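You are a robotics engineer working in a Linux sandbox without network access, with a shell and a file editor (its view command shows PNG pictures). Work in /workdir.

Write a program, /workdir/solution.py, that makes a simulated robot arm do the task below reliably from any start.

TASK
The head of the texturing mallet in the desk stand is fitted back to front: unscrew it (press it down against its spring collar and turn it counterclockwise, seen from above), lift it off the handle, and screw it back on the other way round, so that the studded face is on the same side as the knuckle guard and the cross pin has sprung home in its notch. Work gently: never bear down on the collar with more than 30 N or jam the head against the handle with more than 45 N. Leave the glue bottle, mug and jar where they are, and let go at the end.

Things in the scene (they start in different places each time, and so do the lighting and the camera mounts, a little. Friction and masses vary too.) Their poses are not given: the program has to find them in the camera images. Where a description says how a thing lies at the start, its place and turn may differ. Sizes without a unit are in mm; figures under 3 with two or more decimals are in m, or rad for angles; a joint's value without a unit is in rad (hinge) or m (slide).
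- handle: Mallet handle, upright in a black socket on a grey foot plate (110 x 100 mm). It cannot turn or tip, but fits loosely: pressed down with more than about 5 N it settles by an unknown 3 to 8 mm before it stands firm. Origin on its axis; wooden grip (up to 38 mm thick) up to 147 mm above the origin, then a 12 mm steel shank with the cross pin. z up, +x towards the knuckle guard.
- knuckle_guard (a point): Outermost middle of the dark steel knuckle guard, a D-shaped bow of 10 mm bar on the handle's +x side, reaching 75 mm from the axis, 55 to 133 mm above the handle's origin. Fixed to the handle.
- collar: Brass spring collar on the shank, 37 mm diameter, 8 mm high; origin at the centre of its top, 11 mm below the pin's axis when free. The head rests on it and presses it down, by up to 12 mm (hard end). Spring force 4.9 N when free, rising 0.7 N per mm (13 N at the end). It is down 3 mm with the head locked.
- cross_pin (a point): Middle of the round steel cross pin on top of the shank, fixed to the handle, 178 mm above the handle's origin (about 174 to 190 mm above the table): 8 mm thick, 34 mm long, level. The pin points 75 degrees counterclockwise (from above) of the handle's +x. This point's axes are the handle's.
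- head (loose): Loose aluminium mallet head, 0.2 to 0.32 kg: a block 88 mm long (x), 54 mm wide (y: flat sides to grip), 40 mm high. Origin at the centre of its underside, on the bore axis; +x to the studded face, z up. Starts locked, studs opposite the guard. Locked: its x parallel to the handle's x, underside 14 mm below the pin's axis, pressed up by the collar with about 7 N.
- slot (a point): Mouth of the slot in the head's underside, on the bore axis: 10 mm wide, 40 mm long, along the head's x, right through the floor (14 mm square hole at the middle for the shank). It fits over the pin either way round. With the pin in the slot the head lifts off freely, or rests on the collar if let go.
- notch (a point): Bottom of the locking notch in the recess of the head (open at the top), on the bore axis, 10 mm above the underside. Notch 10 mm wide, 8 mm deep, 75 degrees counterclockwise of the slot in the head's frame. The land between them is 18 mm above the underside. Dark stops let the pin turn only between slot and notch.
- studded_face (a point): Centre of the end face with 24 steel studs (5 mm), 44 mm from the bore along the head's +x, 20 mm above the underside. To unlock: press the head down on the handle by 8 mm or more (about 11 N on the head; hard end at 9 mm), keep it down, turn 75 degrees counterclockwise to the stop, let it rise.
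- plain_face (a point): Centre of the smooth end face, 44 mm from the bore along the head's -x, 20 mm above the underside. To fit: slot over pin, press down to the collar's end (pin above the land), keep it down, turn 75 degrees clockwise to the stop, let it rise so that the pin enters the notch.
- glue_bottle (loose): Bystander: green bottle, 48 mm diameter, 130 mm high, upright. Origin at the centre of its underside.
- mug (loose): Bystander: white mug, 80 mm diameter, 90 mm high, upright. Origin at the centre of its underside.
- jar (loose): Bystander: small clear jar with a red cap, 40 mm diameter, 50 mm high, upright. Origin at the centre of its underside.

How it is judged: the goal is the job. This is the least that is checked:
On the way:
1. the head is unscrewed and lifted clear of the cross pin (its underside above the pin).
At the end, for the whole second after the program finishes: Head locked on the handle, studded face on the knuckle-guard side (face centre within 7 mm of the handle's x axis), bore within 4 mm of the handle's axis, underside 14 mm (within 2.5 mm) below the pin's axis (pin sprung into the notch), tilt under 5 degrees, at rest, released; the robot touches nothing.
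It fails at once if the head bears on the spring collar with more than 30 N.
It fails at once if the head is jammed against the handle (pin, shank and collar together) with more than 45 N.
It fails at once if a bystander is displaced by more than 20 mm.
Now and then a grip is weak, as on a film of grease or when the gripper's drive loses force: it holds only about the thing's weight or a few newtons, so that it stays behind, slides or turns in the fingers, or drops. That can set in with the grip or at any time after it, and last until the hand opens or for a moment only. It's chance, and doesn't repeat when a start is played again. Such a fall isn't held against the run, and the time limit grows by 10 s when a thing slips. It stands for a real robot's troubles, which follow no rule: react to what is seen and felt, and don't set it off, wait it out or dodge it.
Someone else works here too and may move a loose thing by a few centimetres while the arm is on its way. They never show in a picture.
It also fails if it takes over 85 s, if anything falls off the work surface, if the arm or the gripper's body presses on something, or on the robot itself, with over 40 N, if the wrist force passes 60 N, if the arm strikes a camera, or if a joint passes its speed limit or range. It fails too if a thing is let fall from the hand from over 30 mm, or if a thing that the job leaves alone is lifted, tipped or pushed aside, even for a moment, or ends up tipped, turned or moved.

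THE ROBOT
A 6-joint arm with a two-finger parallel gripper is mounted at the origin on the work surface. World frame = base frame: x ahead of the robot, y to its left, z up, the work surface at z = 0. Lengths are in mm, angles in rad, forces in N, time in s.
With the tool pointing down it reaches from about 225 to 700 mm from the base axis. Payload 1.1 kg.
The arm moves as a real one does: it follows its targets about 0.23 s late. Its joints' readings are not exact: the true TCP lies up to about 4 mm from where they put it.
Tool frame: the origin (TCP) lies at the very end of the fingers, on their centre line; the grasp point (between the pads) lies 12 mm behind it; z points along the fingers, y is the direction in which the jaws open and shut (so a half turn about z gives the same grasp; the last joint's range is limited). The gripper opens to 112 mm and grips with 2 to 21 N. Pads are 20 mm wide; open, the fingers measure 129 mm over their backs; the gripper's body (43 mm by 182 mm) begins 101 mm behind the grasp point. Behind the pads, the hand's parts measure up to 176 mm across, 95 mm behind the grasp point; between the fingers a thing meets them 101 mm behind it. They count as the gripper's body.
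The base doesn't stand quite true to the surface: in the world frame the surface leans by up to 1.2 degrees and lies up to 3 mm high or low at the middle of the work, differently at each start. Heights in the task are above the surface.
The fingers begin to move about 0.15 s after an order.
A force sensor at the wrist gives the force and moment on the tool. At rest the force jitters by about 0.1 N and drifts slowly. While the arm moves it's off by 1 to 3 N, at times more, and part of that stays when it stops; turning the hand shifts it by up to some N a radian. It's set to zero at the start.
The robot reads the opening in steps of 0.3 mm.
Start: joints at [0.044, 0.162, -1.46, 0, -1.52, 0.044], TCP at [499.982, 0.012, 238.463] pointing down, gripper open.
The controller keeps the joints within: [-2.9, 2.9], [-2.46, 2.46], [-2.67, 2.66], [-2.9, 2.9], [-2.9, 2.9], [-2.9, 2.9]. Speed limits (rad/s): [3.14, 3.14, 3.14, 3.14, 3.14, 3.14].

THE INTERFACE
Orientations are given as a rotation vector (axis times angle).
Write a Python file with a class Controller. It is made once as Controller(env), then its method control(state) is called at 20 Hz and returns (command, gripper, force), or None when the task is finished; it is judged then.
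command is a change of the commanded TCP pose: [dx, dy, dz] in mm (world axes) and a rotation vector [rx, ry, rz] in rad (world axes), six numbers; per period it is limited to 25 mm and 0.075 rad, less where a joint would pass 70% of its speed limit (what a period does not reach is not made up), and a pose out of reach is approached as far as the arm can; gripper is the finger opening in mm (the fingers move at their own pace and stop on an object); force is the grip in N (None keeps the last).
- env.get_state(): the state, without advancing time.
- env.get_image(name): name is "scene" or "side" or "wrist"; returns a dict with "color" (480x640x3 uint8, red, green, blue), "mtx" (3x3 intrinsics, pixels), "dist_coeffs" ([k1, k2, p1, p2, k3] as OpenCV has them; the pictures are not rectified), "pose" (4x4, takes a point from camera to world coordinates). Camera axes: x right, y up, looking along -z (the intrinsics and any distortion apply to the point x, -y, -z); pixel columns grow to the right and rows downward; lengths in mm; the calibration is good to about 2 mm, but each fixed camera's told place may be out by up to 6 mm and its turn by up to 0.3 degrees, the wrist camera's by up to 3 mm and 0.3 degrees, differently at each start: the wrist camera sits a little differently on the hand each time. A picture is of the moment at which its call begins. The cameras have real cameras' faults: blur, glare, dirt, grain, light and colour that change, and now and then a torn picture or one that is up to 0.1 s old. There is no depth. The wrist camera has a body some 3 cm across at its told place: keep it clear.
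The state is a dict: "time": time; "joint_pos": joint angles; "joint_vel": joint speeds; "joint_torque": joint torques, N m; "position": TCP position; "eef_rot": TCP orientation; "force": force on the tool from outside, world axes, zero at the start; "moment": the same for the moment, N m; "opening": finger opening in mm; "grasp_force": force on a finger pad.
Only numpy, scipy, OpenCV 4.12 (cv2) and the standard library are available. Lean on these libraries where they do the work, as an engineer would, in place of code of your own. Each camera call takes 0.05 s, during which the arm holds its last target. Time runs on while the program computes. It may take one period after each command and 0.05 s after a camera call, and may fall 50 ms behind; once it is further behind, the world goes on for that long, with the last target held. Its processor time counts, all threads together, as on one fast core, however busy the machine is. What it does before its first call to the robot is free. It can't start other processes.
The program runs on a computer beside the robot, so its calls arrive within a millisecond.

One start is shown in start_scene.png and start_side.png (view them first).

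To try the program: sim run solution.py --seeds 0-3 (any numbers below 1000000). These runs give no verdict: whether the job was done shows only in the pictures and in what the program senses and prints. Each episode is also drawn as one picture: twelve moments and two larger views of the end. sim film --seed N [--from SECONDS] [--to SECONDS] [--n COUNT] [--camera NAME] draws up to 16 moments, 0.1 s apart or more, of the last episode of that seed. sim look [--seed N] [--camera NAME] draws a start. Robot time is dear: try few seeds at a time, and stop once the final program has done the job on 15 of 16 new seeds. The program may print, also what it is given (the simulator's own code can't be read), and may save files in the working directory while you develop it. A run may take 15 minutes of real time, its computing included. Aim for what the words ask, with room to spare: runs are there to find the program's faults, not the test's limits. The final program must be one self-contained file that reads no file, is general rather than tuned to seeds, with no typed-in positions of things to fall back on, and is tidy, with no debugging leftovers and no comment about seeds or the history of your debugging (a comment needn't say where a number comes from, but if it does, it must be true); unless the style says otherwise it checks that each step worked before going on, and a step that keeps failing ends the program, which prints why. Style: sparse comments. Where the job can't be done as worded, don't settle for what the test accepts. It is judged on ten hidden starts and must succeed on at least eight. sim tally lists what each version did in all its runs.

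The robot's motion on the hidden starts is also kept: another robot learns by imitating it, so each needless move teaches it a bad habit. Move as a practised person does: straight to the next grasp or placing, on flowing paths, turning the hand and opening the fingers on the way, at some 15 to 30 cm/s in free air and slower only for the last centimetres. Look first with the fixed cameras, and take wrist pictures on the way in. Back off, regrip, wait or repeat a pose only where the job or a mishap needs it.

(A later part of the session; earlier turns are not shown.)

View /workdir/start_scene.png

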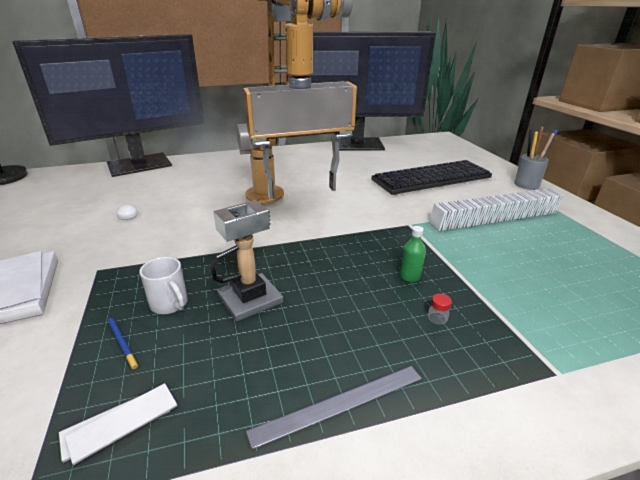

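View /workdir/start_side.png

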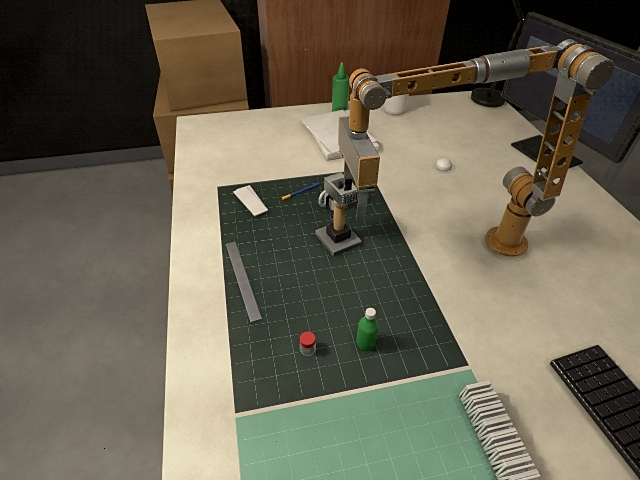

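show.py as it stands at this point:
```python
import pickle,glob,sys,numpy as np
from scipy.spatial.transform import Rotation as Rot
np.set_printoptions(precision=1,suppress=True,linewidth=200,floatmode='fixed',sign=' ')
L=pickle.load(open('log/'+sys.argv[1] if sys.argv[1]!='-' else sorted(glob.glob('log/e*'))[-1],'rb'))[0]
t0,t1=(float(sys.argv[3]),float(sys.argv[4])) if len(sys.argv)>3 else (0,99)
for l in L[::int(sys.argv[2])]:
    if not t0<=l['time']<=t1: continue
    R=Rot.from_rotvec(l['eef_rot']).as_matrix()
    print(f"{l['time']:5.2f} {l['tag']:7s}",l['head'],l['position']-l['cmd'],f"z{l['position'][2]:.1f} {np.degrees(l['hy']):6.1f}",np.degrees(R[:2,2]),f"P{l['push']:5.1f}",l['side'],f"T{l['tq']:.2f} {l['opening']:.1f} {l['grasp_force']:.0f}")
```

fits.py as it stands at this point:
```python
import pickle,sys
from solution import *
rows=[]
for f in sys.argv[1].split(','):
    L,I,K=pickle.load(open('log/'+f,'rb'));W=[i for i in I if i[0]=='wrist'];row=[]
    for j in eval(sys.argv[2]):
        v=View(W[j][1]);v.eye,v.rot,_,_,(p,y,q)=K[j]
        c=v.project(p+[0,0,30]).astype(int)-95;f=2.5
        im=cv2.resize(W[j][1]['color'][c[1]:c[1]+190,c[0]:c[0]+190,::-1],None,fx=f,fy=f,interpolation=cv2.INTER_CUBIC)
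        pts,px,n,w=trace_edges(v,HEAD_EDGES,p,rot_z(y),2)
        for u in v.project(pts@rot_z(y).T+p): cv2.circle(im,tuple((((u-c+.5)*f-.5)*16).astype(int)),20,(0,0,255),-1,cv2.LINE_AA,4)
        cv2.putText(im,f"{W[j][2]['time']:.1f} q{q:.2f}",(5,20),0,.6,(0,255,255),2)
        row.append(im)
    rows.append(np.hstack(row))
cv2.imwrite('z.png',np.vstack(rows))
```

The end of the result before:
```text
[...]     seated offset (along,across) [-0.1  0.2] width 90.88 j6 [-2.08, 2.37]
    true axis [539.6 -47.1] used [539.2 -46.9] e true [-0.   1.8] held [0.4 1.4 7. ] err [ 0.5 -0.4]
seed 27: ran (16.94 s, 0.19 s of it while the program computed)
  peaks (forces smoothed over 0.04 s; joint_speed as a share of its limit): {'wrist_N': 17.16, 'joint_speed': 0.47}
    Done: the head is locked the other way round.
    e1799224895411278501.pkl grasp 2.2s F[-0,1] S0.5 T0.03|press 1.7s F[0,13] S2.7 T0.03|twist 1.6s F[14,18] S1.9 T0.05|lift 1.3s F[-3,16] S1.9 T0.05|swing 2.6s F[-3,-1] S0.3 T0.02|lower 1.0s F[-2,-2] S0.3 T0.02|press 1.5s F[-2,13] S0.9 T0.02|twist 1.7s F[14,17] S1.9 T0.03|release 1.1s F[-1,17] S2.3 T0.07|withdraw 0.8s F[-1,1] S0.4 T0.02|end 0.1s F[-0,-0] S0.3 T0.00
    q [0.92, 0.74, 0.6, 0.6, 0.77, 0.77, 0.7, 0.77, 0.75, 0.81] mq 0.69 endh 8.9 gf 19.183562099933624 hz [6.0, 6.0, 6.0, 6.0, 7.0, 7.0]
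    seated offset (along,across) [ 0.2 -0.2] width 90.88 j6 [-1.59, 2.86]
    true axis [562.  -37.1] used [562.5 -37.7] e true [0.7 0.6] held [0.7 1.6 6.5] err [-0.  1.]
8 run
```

```bash
cd /workdir; python3 show.py e1799224898335605799.pkl 4 2.5 30 | cut -c1-110; cat > v2.py <<'E'
import pickle,cv2,numpy as np
rows=[]
for f,idx in (('e1799224898335605799.pkl',(0,8,9)),('e1799224881182278519.pkl',(0,1,2))):
    L,I,K=pickle.load(open('log/'+f,'rb'));W=[i for i in I if i[0]=='wrist']
    rows.append(np.hstack([W[j][1]['color'][:,:,::-1] for j in idx]))
cv2.imwrite('z.png',np.vstack(rows))
E
python3 v2.py;  python3 fits.py e1799224898335605799.pkl "[4,8,9,10]"; cp z.png z2.png; python3 v2.py
```

View /workdir/z.png

View /workdir/z2.png

```text
 2.64 grasp   [ 602.8    4.8  177.0] [ 0.1 -0.3  0.5] z182.6    0.0 [ 0.0 -0.0] P  0.0 [-0.0  0.0] T0.00 81.9 
 2.84 grasp   [ 602.8    4.8  177.0] [ 0.1 -0.1  0.2] z182.3    0.0 [ 0.0 -0.0] P  0.0 [ 0.0 -0.0] T-0.00 60.9
 3.09 press   [ 602.9    4.4  176.5] [ 0.1 -0.0  4.6] z182.2    0.2 [-0.0 -0.0] P  0.7 [-0.8 -0.0] T0.00 54.0 
 3.29 press   [ 602.9    4.4  175.7] [ 0.2 -0.0  8.7] z181.4    0.2 [ 0.0 -0.0] P  5.0 [-0.6  0.1] T0.00 54.0 
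 3.49 press   [ 602.8    4.4  171.7] [ 0.1 -0.1  9.0] z177.5    0.2 [ 0.1 -0.0] P  4.9 [-0.0  0.0] T-0.00 54.0
 3.69 press   [ 602.8    4.3  168.0] [-0.0 -0.1  9.3] z173.7    0.3 [ 0.1 -0.0] P  5.6 [-0.1 -0.1] T0.00 54.0 
 3.89 press   [ 602.8    4.3  165.5] [-0.1 -0.1 10.2] z171.2    0.3 [ 0.2 -0.0] P  7.6 [-0.1 -0.0] T-0.00 54.0
 4.09 press   [ 602.7    4.3  163.4] [-0.1 -0.1 10.8] z169.1    0.3 [ 0.2 -0.0] P  9.3 [-0.2  0.0] T-0.00 54.0
 4.29 press   [ 602.7    4.3  161.6] [-0.1 -0.2 11.3] z167.3    0.2 [ 0.2 -0.0] P 10.3 [-0.2  0.1] T-0.00 54.0
 4.49 press   [ 602.7    4.2  161.3] [-0.0 -0.2 12.3] z167.0    0.2 [ 0.2 -0.1] P 13.4 [-0.5  0.3] T-0.00 54.0
 4.69 twist   [ 602.7    4.2  161.3] [ 0.0 -0.2 12.3] z167.0    0.4 [ 0.3 -0.3] P 15.3 [-1.1  0.4] T-0.02 54.0
 4.89 twist   [ 602.7    4.5  161.3] [ 0.0 -0.1 12.3] z167.0    7.0 [ 0.3 -0.3] P 16.1 [-0.8  0.5] T-0.03 54.0
 5.09 twist   [ 602.3    4.9  161.3] [-0.4  0.2 12.3] z167.0   18.4 [ 0.2 -0.3] P 16.4 [-0.6  0.5] T-0.04 54.0
 5.29 twist   [ 601.8    5.2  161.3] [-0.9  0.4 12.3] z167.0   30.8 [ 0.2 -0.3] P 14.8 [-0.5  0.6] T-0.03 54.0
 5.49 twist   [ 601.5    5.5  161.3] [-1.1  0.6 12.3] z167.0   43.4 [ 0.2 -0.3] P 16.9 [-0.6  0.6] T-0.03 54.0
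 5.69 twist   [ 601.1    5.4  161.3] [-1.4  0.4 12.3] z167.0   55.9 [ 0.1 -0.3] P 16.4 [-0.7  0.7] T-0.04 54.0
 5.89 twist   [ 600.9    5.1  161.3] [-1.5  0.0 12.3] z167.0   66.7 [ 0.1 -0.3] P 15.6 [-0.7  0.9] T-0.04 54.0
 6.09 twist   [ 600.8    4.9  161.3] [-1.5 -0.2 12.3] z167.0   72.9 [ 0.1 -0.3] P 16.0 [-0.7  1.0] T-0.03 54.0
 6.34 lift    [ 600.7    4.9  161.5] [-1.5 -0.3  7.8] z167.0   74.4 [ 0.1 -0.3] P 16.2 [-0.7  1.0] T-0.06 54.0
 6.54 lift    [ 600.7    4.9  161.5] [-1.5 -0.4 -1.1] z167.1   74.5 [ 0.1 -0.1] P 12.4 [-0.4  1.0] T-0.03 54.0
 6.74 lift    [ 600.7    4.9  164.7] [-1.7 -0.3 -7.0] z170.2   74.5 [-0.0 -0.1] P  8.5 [-0.1  0.4] T-0.02 54.0
 6.94 lift    [ 600.6    4.8  169.4] [ -1.9  -0.3 -11.3] z174.9   74.9 [-0.2 -0.1] P  4.4 [-0.1 -0.1] T-0.00 5
 7.14 lift    [ 600.3    4.8  174.0] [ -2.2   0.0 -15.5] z179.5   74.9 [-0.4 -0.1] P -1.2 [-0.1 -0.5] T0.01 54
 7.34 lift    [ 601.4    5.0  181.6] [ -1.1   0.5 -12.0] z187.2   74.8 [-0.4 -0.0] P -3.2 [-0.3 -1.1] T-0.01 5
 7.54 lift    [ 603.5    5.5  188.9] [ 0.8  1.2 -5.5] z194.5   75.0 [-0.1  0.0] P -2.6 [ 0.1  0.1] T-0.02 54.0
 7.79 swing   [ 604.0    4.9  193.0] [ 1.7  0.3 -1.3] z198.9   74.8 [ 0.1  0.0] P -2.5 [ 0.0  0.0] T-0.01 54.0
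 7.99 swing   [ 603.9    4.9  194.4] [ 1.8  0.3  0.0] z200.3   69.8 [ 0.2  0.0] P -2.4 [ 0.0  0.0] T0.00 54.0 
 8.19 swing   [ 604.0    5.0  194.9] [ 2.0  0.3  0.6] z200.8   56.3 [ 0.3  0.0] P -2.7 [-0.0  0.0] T-0.01 54.0
 8.39 swing   [ 604.3    5.0  195.3] [ 2.2  0.3  1.0] z201.2   40.3 [ 0.3  0.0] P -3.0 [ 0.0  0.0] T-0.00 54.0
 8.59 swing   [ 604.5    5.0  195.7] [ 2.4  0.2  1.4] z201.6   23.7 [ 0.4  0.0] P -2.2 [-0.1 -0.0] T-0.01 54.0
 8.79 swing   [ 604.7    4.9  196.1] [ 2.6  0.0  1.7] z201.9    7.1 [ 0.4  0.0] P -3.7 [-0.0 -0.0] T0.00 54.0 
 8.99 swing   [ 604.9    4.7  196.3] [ 2.7 -0.2  2.0] z202.2   -9.5 [ 0.4  0.0] P -2.8 [-0.1 -0.0] T0.00 54.0 
 9.19 swing   [ 605.0    4.5  196.5] [ 2.7 -0.4  2.2] z202.4  -26.1 [ 0.4  0.0] P -2.7 [-0.1 -0.0] T0.01 54.0 
 9.39 swing   [ 605.1    4.3  196.6] [ 2.7 -0.6  2.3] z202.5  -42.8 [ 0.4  0.0] P -2.5 [-0.1 -0.0] T0.00 54.0 
 9.59 swing   [ 605.1    4.1  196.6] [ 2.6 -0.9  2.3] z202.5  -59.5 [ 0.4  0.0] P -2.5 [-0.1 -0.1] T0.01 54.0 
 9.79 swing   [ 605.0    3.9  196.6] [ 2.5 -1.0  2.3] z202.5  -76.3 [ 0.4  0.0] P -2.7 [-0.1 -0.0] T0.01 54.0 
 9.99 swing   [ 604.9    3.7  196.6] [ 2.4 -1.1  2.3] z202.5  -92.3 [ 0.4  0.0] P -3.6 [-0.1  0.0] T0.01 54.0 
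10.19 swing   [ 604.8    3.6  196.6] [ 2.4 -1.1  2.3] z202.5 -102.0 [ 0.4  0.0] P -2.5 [-0.1 -0.0] T0.01 54.0 
10.44 lower   [ 604.6    4.0  196.1] [ 2.2 -0.7  5.8] z202.1 -104.4 [ 0.4  0.0] P -2.5 [-0.1 -0.0] T0.02 54.0 
10.64 lower   [ 603.1    4.5  192.6] [ 0.7 -0.1  6.2] z198.6 -104.5 [ 0.2  0.0] P -2.4 [-0.2  0.0] T0.01 54.0 
10.84 lower   [ 602.5    4.8  189.0] [ 0.2  0.1  6.2] z195.0 -104.5 [ 0.1  0.0] P -2.3 [-0.1  0.1] T0.02 54.0 
11.04 lower   [ 602.5    3.8  186.1] [ 0.3 -0.7  6.8] z192.1 -104.5 [ 0.2 -0.1] P -1.1 [-0.5 -1.1] T0.01 54.0 
11.24 lower   [ 602.0    3.2  180.7] [-0.1 -0.9  4.8] z186.7 -104.5 [-0.0 -0.2] P -2.5 [-0.6 -1.6] T-0.01 54.0
11.49 press   [ 602.0    3.4  176.5] [-0.0  0.0  6.5] z182.3 -104.2 [-0.0 -0.1] P -2.3 [-0.7 -2.3] T-0.01 54.0
11.69 press   [ 602.0    3.3  173.5] [ 0.2  0.6  9.4] z179.4 -104.1 [ 0.0 -0.1] P  1.8 [-1.4 -2.2] T0.02 54.0 
11.89 press   [ 602.4    3.2  169.7] [  0.8   0.9  10.2] z175.6 -104.0 [ 0.2 -0.0] P  5.1 [-0.9 -2.0] T0.02 54
12.09 press   [ 602.2    3.2  166.5] [  0.5   1.0  10.5] z172.4 -103.7 [ 0.2  0.0] P  7.5 [-0.0 -1.6] T0.02 54
12.29 press   [ 602.2    3.2  164.4] [  0.4   1.1  11.3] z170.3 -103.7 [ 0.3  0.0] P  8.8 [-0.1 -1.5] T0.02 54
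12.49 press   [ 602.2    3.2  162.9] [  0.3   1.2  12.2] z168.7 -103.7 [ 0.3  0.0] P  9.8 [-0.1 -1.4] T0.00 54
12.69 press   [ 602.2    3.1  161.5] [  0.3   1.2  12.8] z167.4 -103.7 [ 0.3  0.0] P 11.2 [-0.3 -1.4] T0.01 54
12.89 twist   [ 602.3    3.2  161.3] [  0.5   1.2  13.2] z167.2 -103.8 [ 0.4  0.0] P 14.8 [-1.6 -1.3] T0.01 54
13.09 twist   [ 602.7    3.0  161.3] [  1.0   1.0  13.2] z167.2 -106.3 [ 0.5 -0.0] P 15.7 [-0.8 -1.9] T0.05 54
13.29 twist   [ 602.7    2.8  161.4] [  0.8   0.9  13.2] z167.2 -116.0 [ 0.5 -0.0] P 16.1 [-0.2 -1.9] T0.05 54
13.49 twist   [ 602.3    2.6  161.4] [  0.3   0.9  13.2] z167.3 -128.0 [ 0.4 -0.0] P 15.9 [-0.2 -1.9] T0.05 54
13.69 twist   [ 601.8    2.4  161.4] [-0.2  0.8 13.3] z167.3 -140.6 [ 0.4 -0.0] P 16.6 [-0.5 -1.8] T0.04 54.0 
13.89 twist   [ 601.3    2.4  161.4] [-0.6  0.8 13.3] z167.3 -153.2 [ 0.3 -0.0] P 15.8 [-0.7 -1.6] T0.04 54.0 
14.09 twist   [ 601.0    2.4  161.4] [-0.7  0.8 13.3] z167.3 -165.4 [ 0.3 -0.0] P 16.0 [-1.1 -1.5] T0.03 54.0 
14.29 twist   [ 600.8    2.4  161.4] [-0.7  0.7 13.2] z167.3 -174.3 [ 0.3 -0.0] P 16.8 [-1.1 -1.3] T0.03 54.0 
14.49 twist   [ 600.7    2.5  161.4] [-0.7  0.7 13.2] z167.2 -178.1 [ 0.3  0.0] P 15.7 [-1.0 -1.2] T0.03 54.0 
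14.74 release [ 600.8    2.1  161.9] [-0.6  0.5  8.0] z167.2 -179.4 [ 0.3  0.0] P 16.0 [-1.1 -1.2] T0.03 54.0 
14.94 release [ 600.7    2.1  162.0] [-0.6  0.4  1.1] z167.4 -179.5 [ 0.2  0.0] P 11.8 [-0.5 -1.3] T0.04 54.0 
15.14 release [ 600.8    2.1  164.7] [-0.7  0.4 -3.0] z170.0 -179.5 [ 0.2  0.0] P  8.7 [-0.2 -1.4] T0.03 54.0 
15.34 release [ 600.8    2.1  168.3] [-0.9  0.3 -4.4] z173.6 -179.8 [ 0.1  0.0] P  5.4 [-0.1 -1.5] T0.01 54.0 
15.54 release [ 600.8    2.1  170.5] [-1.0  0.4 -3.1] z175.9 -179.9 [-0.0  0.0] P  2.2 [-0.0 -1.7] T0.01 54.0 
15.74 withdraw [ 598.5    5.9  169.8] [ -4.0   4.9 -12.4] z175.6 -179.8 [-0.7  0.3] P  0.1 [-0.0  0.2] T-0.00 
15.94 withdraw [ 598.5    5.9  169.8] [ -1.8   0.3 -35.1] z182.9 -179.8 [-0.5  0.1] P -0.4 [-0.0  0.1] T0.01 8
16.14 withdraw [ 598.5    5.9  169.8] [ -0.0  -0.5 -27.9] z206.7 -179.8 [-0.3  0.1] P -0.2 [-0.0  0.1] T0.00 8
16.34 withdraw [ 598.5    5.9  169.8] [ 0.5 -0.9 -6.6] z228.3 -179.8 [ 0.0  0.0] P -0.6 [-0.0  0.1] T0.01 81.9
16.69 grasp   [ 601.5    4.4  167.2] [ 0.5 -1.6  8.3] z234.2 -179.9 [-0.0  0.0] P -0.2 [-0.0  0.1] T0.01 81.9 
16.89 grasp   [ 601.5    4.4  167.2] [ 2.0 -0.7 35.0] z230.9 -179.9 [ 0.3  0.0] P  0.7 [ 0.0  0.1] T0.01 81.9 
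17.09 grasp   [ 601.5    4.4  167.2] [ 0.8 -0.0 31.4] z206.9 -179.9 [ 0.2  0.0] P  0.7 [ 0.0  0.1] T0.01 81.9 
17.29 grasp   [ 601.5    4.4  167.2] [  0.0   0.0  10.1] z184.2 -179.9 [ 0.1  0.0] P  0.1 [-0.0  0.1] T0.01 81
17.54 grasp   [ 601.4    1.8  170.7] [ 0.2  1.9 -0.8] z175.7 -180.8 [ 0.1  0.0] P -0.2 [ 0.0  0.1] T0.01 81.9 
17.74 grasp   [ 601.4    1.8  170.7] [-0.2  2.4 -2.6] z175.1 -180.8 [-0.0  0.0] P  0.1 [-0.0  0.1] T0.01 81.9 
17.94 grasp   [ 601.4    1.8  170.7] [-1.3  1.0 -2.4] z175.3 -180.8 [-0.2 -0.0] P -0.1 [-0.0 -0.0] T0.00 79.1 
18.14 grasp   [ 601.4    1.8  170.7] [-0.3  0.3 -1.2] z176.5 -180.8 [-0.1 -0.0] P -0.1 [ 0.3 -0.1] T-0.01 54.3
18.39 press   [ 601.2    1.7  170.9] [-0.3  0.1  4.9] z176.6 -180.6 [-0.1  0.0] P -0.8 [-0.1  0.0] T0.01 54.0 
18.59 press   [ 601.2    1.7  170.7] [-0.0 -0.1 10.5] z176.4 -180.6 [-0.0 -0.0] P  2.0 [-1.5  0.2] T0.00 54.0 
18.79 recover [ 601.4    1.5  165.5] [ 0.4 -0.3  8.0] z171.2 -180.7 [ 0.1 -0.0] P  2.6 [-0.4  0.0] T0.00 54.0 
18.99 release [ 601.4    1.5  160.0] [ 0.3 -0.3  2.4] z165.7 -180.7 [ 0.1 -0.0] P  2.6 [ 0.4  0.0] T-0.00 54.0
19.29 grasp   [ 601.5    1.4  170.8] [-2.8  0.4 -9.6] z161.7 -181.5 [-0.4 -0.0] P -0.0 [ 0.0  0.0] T0.00 81.2 
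19.49 grasp   [ 601.5    1.4  170.8] [ -2.5   0.1 -12.5] z165.2 -181.5 [-0.5 -0.0] P -0.4 [-0.0 -0.0] T-0.01 8
19.69 grasp   [ 601.5    1.4  170.8] [-0.7  0.1 -4.8] z173.0 -181.5 [-0.3  0.0] P  0.2 [ 0.0  0.0] T-0.01 81.9
19.94 grasp   [ 601.4    1.4  171.3] [-0.2  0.1 -1.1] z176.6 -181.2 [-0.1  0.0] P -0.1 [-0.0 -0.0] T-0.00 81.9
20.14 grasp   [ 601.4    1.4  171.3] [-0.1  0.1 -0.3] z177.5 -181.2 [-0.0  0.0] P -0.1 [ 0.0 -0.0] T0.00 67.6 
20.39 press   [ 601.4    1.8  171.0] [-0.1  0.0  2.9] z177.6 -181.5 [-0.0  0.0] P -0.0 [-0.3  0.1] T0.00 54.0 
20.59 press   [ 601.4    1.8  171.0] [ 0.1 -0.0  8.8] z177.6 -181.5 [-0.0  0.0] P  0.4 [-0.8  0.2] T0.00 54.0 
20.79 press   [ 602.1    1.7  169.1] [ 1.1 -0.1 11.5] z175.7 -181.5 [ 0.2  0.0] P  5.6 [-1.3  0.1] T-0.00 54.0
20.99 press   [ 602.0    1.7  166.0] [ 1.1 -0.2 11.9] z172.6 -181.5 [ 0.3  0.0] P  7.6 [-0.4  0.1] T-0.01 54.0
21.19 press   [ 602.0    1.6  164.0] [ 0.9 -0.3 12.7] z170.7 -181.5 [ 0.4  0.0] P  9.2 [-0.1  0.3] T0.00 54.0 
21.39 press   [ 602.0    1.6  162.5] [ 0.9 -0.3 13.4] z169.1 -181.5 [ 0.4  0.0] P 10.3 [-0.2  0.3] T-0.00 54.0
21.59 press   [ 602.0    1.6  161.8] [ 0.9 -0.4 14.3] z168.4 -181.5 [ 0.5 -0.0] P 12.7 [-1.0  0.4] T-0.01 54.0
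21.79 twist   [ 602.0    1.6  161.8] [ 1.2 -0.5 14.5] z168.4 -181.5 [ 0.5 -0.1] P 14.5 [-1.5  0.5] T0.00 54.0 
22.04 release [ 601.9    1.9  161.7] [ 1.3 -0.4 11.0] z168.4 -180.7 [ 0.6 -0.3] P 14.3 [-0.8  0.5] T-0.02 54.0
22.24 release [ 601.8    1.9  161.7] [ 1.1 -0.4  4.1] z168.5 -180.4 [ 0.6 -0.3] P 12.6 [-0.2  0.5] T-0.02 54.0
22.44 release [ 601.8    1.7  163.6] [ 0.9 -0.5 -0.9] z170.4 -180.5 [ 0.5 -0.0] P  9.3 [-0.2  0.2] T-0.03 54.0
22.64 release [ 601.8    1.7  167.3] [ 0.8 -0.4 -2.7] z174.1 -180.5 [ 0.4 -0.0] P  6.7 [-0.1  0.2] T-0.01 54.0
22.84 release [ 601.9    1.7  170.6] [ 0.8 -0.3 -1.6] z177.4 -180.5 [ 0.3 -0.0] P  4.4 [-0.0  0.1] T-0.01 54.0
23.04 withdraw [ 597.3    1.8  170.9] [-4.0 -0.2 -4.3] z177.7 -180.0 [-0.5 -0.0] P -0.1 [ 0.2 -0.0] T0.00 62.2
23.24 withdraw [ 597.3    1.8  170.9] [ -2.4  -0.2 -29.5] z181.0 -180.0 [-0.4 -0.0] P -0.2 [-0.0  0.0] T0.00 8
23.44 withdraw [ 597.3    1.8  170.9] [ -0.4  -0.1 -33.1] z200.2 -180.0 [-0.3 -0.0] P -0.1 [ 0.0  0.0] T-0.00 
23.64 withdraw [ 597.3    1.8  170.9] [  0.5  -0.1 -11.3] z224.7 -180.0 [-0.1  0.0] P  0.3 [ 0.0  0.0] T0.00 8
23.84 recover [ 601.6    4.5  166.6] [ 0.1 -0.1 -2.2] z233.7 -179.8 [-0.0  0.0] P -0.0 [-0.0  0.0] T0.00 81.9 
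24.19 grasp   [ 601.5    3.8  167.5] [ 0.2 -2.4 23.3] z235.5 -179.6 [ 0.0  0.0] P  0.1 [-0.0 -0.0] T-0.00 81.9
24.39 grasp   [ 601.5    3.8  167.5] [ 1.2 -1.0 37.6] z221.2 -179.6 [ 0.3  0.0] P  0.3 [ 0.0  0.0] T0.01 81.9 
24.59 grasp   [ 601.5    3.8  167.5] [ 0.4 -0.3 20.8] z195.4 -179.6 [ 0.2  0.0] P  0.3 [ 0.0  0.1] T0.00 81.9 
24.79 grasp   [ 601.5    3.8  167.5] [-0.1 -0.1  4.5] z179.1 -179.6 [ 0.0  0.0] P -0.6 [ 0.0  0.0] T-0.00 81.9
25.04 grasp   [ 601.4    1.3  171.1] [ 0.1  0.0  0.8] z175.4 -180.1 [ 0.0  0.0] P  0.2 [ 0.0  0.0] T0.00 81.9 
25.24 grasp   [ 601.4    1.3  171.1] [ 0.1  0.0  0.3] z174.8 -180.1 [ 0.0  0.0] P  0.0 [-0.0  0.0] T0.00 67.6 
25.49 press   [ 601.4    1.4  171.1] [ 0.0  0.0  3.1] z174.7 -180.0 [-0.0  0.0] P  0.7 [-1.0  0.0] T-0.00 54.0
25.69 press   [ 601.4    1.4  170.9] [ 0.2 -0.0  8.3] z174.5 -180.0 [ 0.0 -0.0] P  3.8 [-0.6  0.1] T-0.00 54.0
25.89 press   [ 601.3    1.4  167.9] [ 0.1 -0.1  9.4] z171.5 -180.0 [ 0.1 -0.0] P  6.2 [-0.0  0.1] T-0.00 54.0
26.09 press   [ 601.3    1.4  165.5] [ 0.0 -0.1 10.1] z169.1 -180.0 [ 0.1 -0.0] P  8.2 [-0.1  0.1] T-0.00 54.0
26.29 press   [ 601.3    1.3  163.7] [ 0.0 -0.1 10.9] z167.2 -180.0 [ 0.2 -0.0] P  9.3 [-0.1  0.1] T-0.00 54.0
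26.49 press   [ 601.3    1.3  162.1] [-0.0 -0.1 11.6] z165.7 -180.0 [ 0.2 -0.0] P 10.4 [-0.2  0.1] T-0.00 54.0
26.69 release [ 601.2    1.3  161.8] [ 0.1 -0.2 10.8] z165.4 -180.0 [ 0.3 -0.1] P 13.5 [-0.8  0.4] T0.00 54.0 
26.94 release [ 601.2    1.3  161.8] [ 0.4 -0.2  3.7] z165.4 -180.0 [ 0.3 -0.3] P 15.4 [-1.6  0.4] T-0.01 54.0
27.14 release [ 601.2    1.4  162.0] [ 0.3 -0.2 -3.0] z165.7 -180.0 [ 0.2 -0.1] P 10.5 [-0.1  0.1] T0.00 54.0 
27.34 release [ 601.2    1.4  165.3] [ 0.3 -0.2 -6.1] z169.0 -180.0 [ 0.1 -0.0] P  8.0 [-0.1 -0.3] T0.00 54.0 
27.54 release [ 601.3    1.4  168.9] [ 0.2  0.0 -7.3] z172.6 -180.0 [ 0.0 -0.0] P  5.3 [ 0.1 -0.6] T-0.00 54.0
27.74 release [ 601.1    1.5  171.1] [-0.4  0.2 -6.1] z174.7 -180.0 [-0.1 -0.0] P -0.1 [ 2.8 -0.4] T0.00 54.0 
27.94 withdraw [ 597.1    1.6  172.6] [ -5.5   0.3 -12.8] z177.0 -180.0 [-0.9 -0.0] P -0.3 [-0.0 -0.1] T-0.00 
28.14 withdraw [ 597.1    1.6  172.6] [ -0.9   0.5 -34.6] z185.2 -180.0 [-0.2  0.0] P -0.6 [ 0.1 -0.1] T-0.00 
28.34 withdraw [ 597.1    1.6  172.6] [ -0.6   0.6 -26.9] z210.3 -180.0 [-0.2  0.0] P -0.0 [-0.1 -0.0] T-0.00 
28.54 withdraw [ 597.1    1.6  172.6] [ 0.1  0.6 -6.3] z231.3 -180.0 [ 0.0  0.0] P -0.4 [ 0.0 -0.0] T-0.00 81.
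28.89 grasp   [ 601.6    4.3  166.5] [ 0.4 -0.7  8.7] z237.4 -179.6 [-0.0  0.0] P -0.2 [-0.0  0.0] T-0.00 81.9
29.09 grasp   [ 601.6    4.3  166.5] [ 2.1 -0.7 34.7] z233.4 -179.6 [ 0.3  0.0] P  0.9 [ 0.1 -0.0] T-0.00 81.9
29.29 grasp   [ 601.6    4.3  166.5] [ 0.8 -0.7 33.1] z209.1 -179.6 [ 0.2  0.0] P  0.5 [-0.0 -0.0] T-0.01 81.9
29.49 grasp   [ 601.6    4.3  166.5] [ 0.1 -0.7 11.9] z185.5 -179.6 [ 0.1  0.0] P -0.3 [-0.0 -0.0] T-0.00 81.9
29.74 grasp   [ 601.3    1.4  171.4] [ 0.3  1.6 -0.6] z175.3 -179.9 [ 0.1  0.0] P -0.2 [-0.0  0.0] T0.00 81.9 
29.94 grasp   [ 601.3    1.4  171.4] [-0.1  2.7 -3.8] z174.6 -179.9 [-0.0  0.0] P  0.0 [ 0.0  0.0] T-0.00 81.9
```

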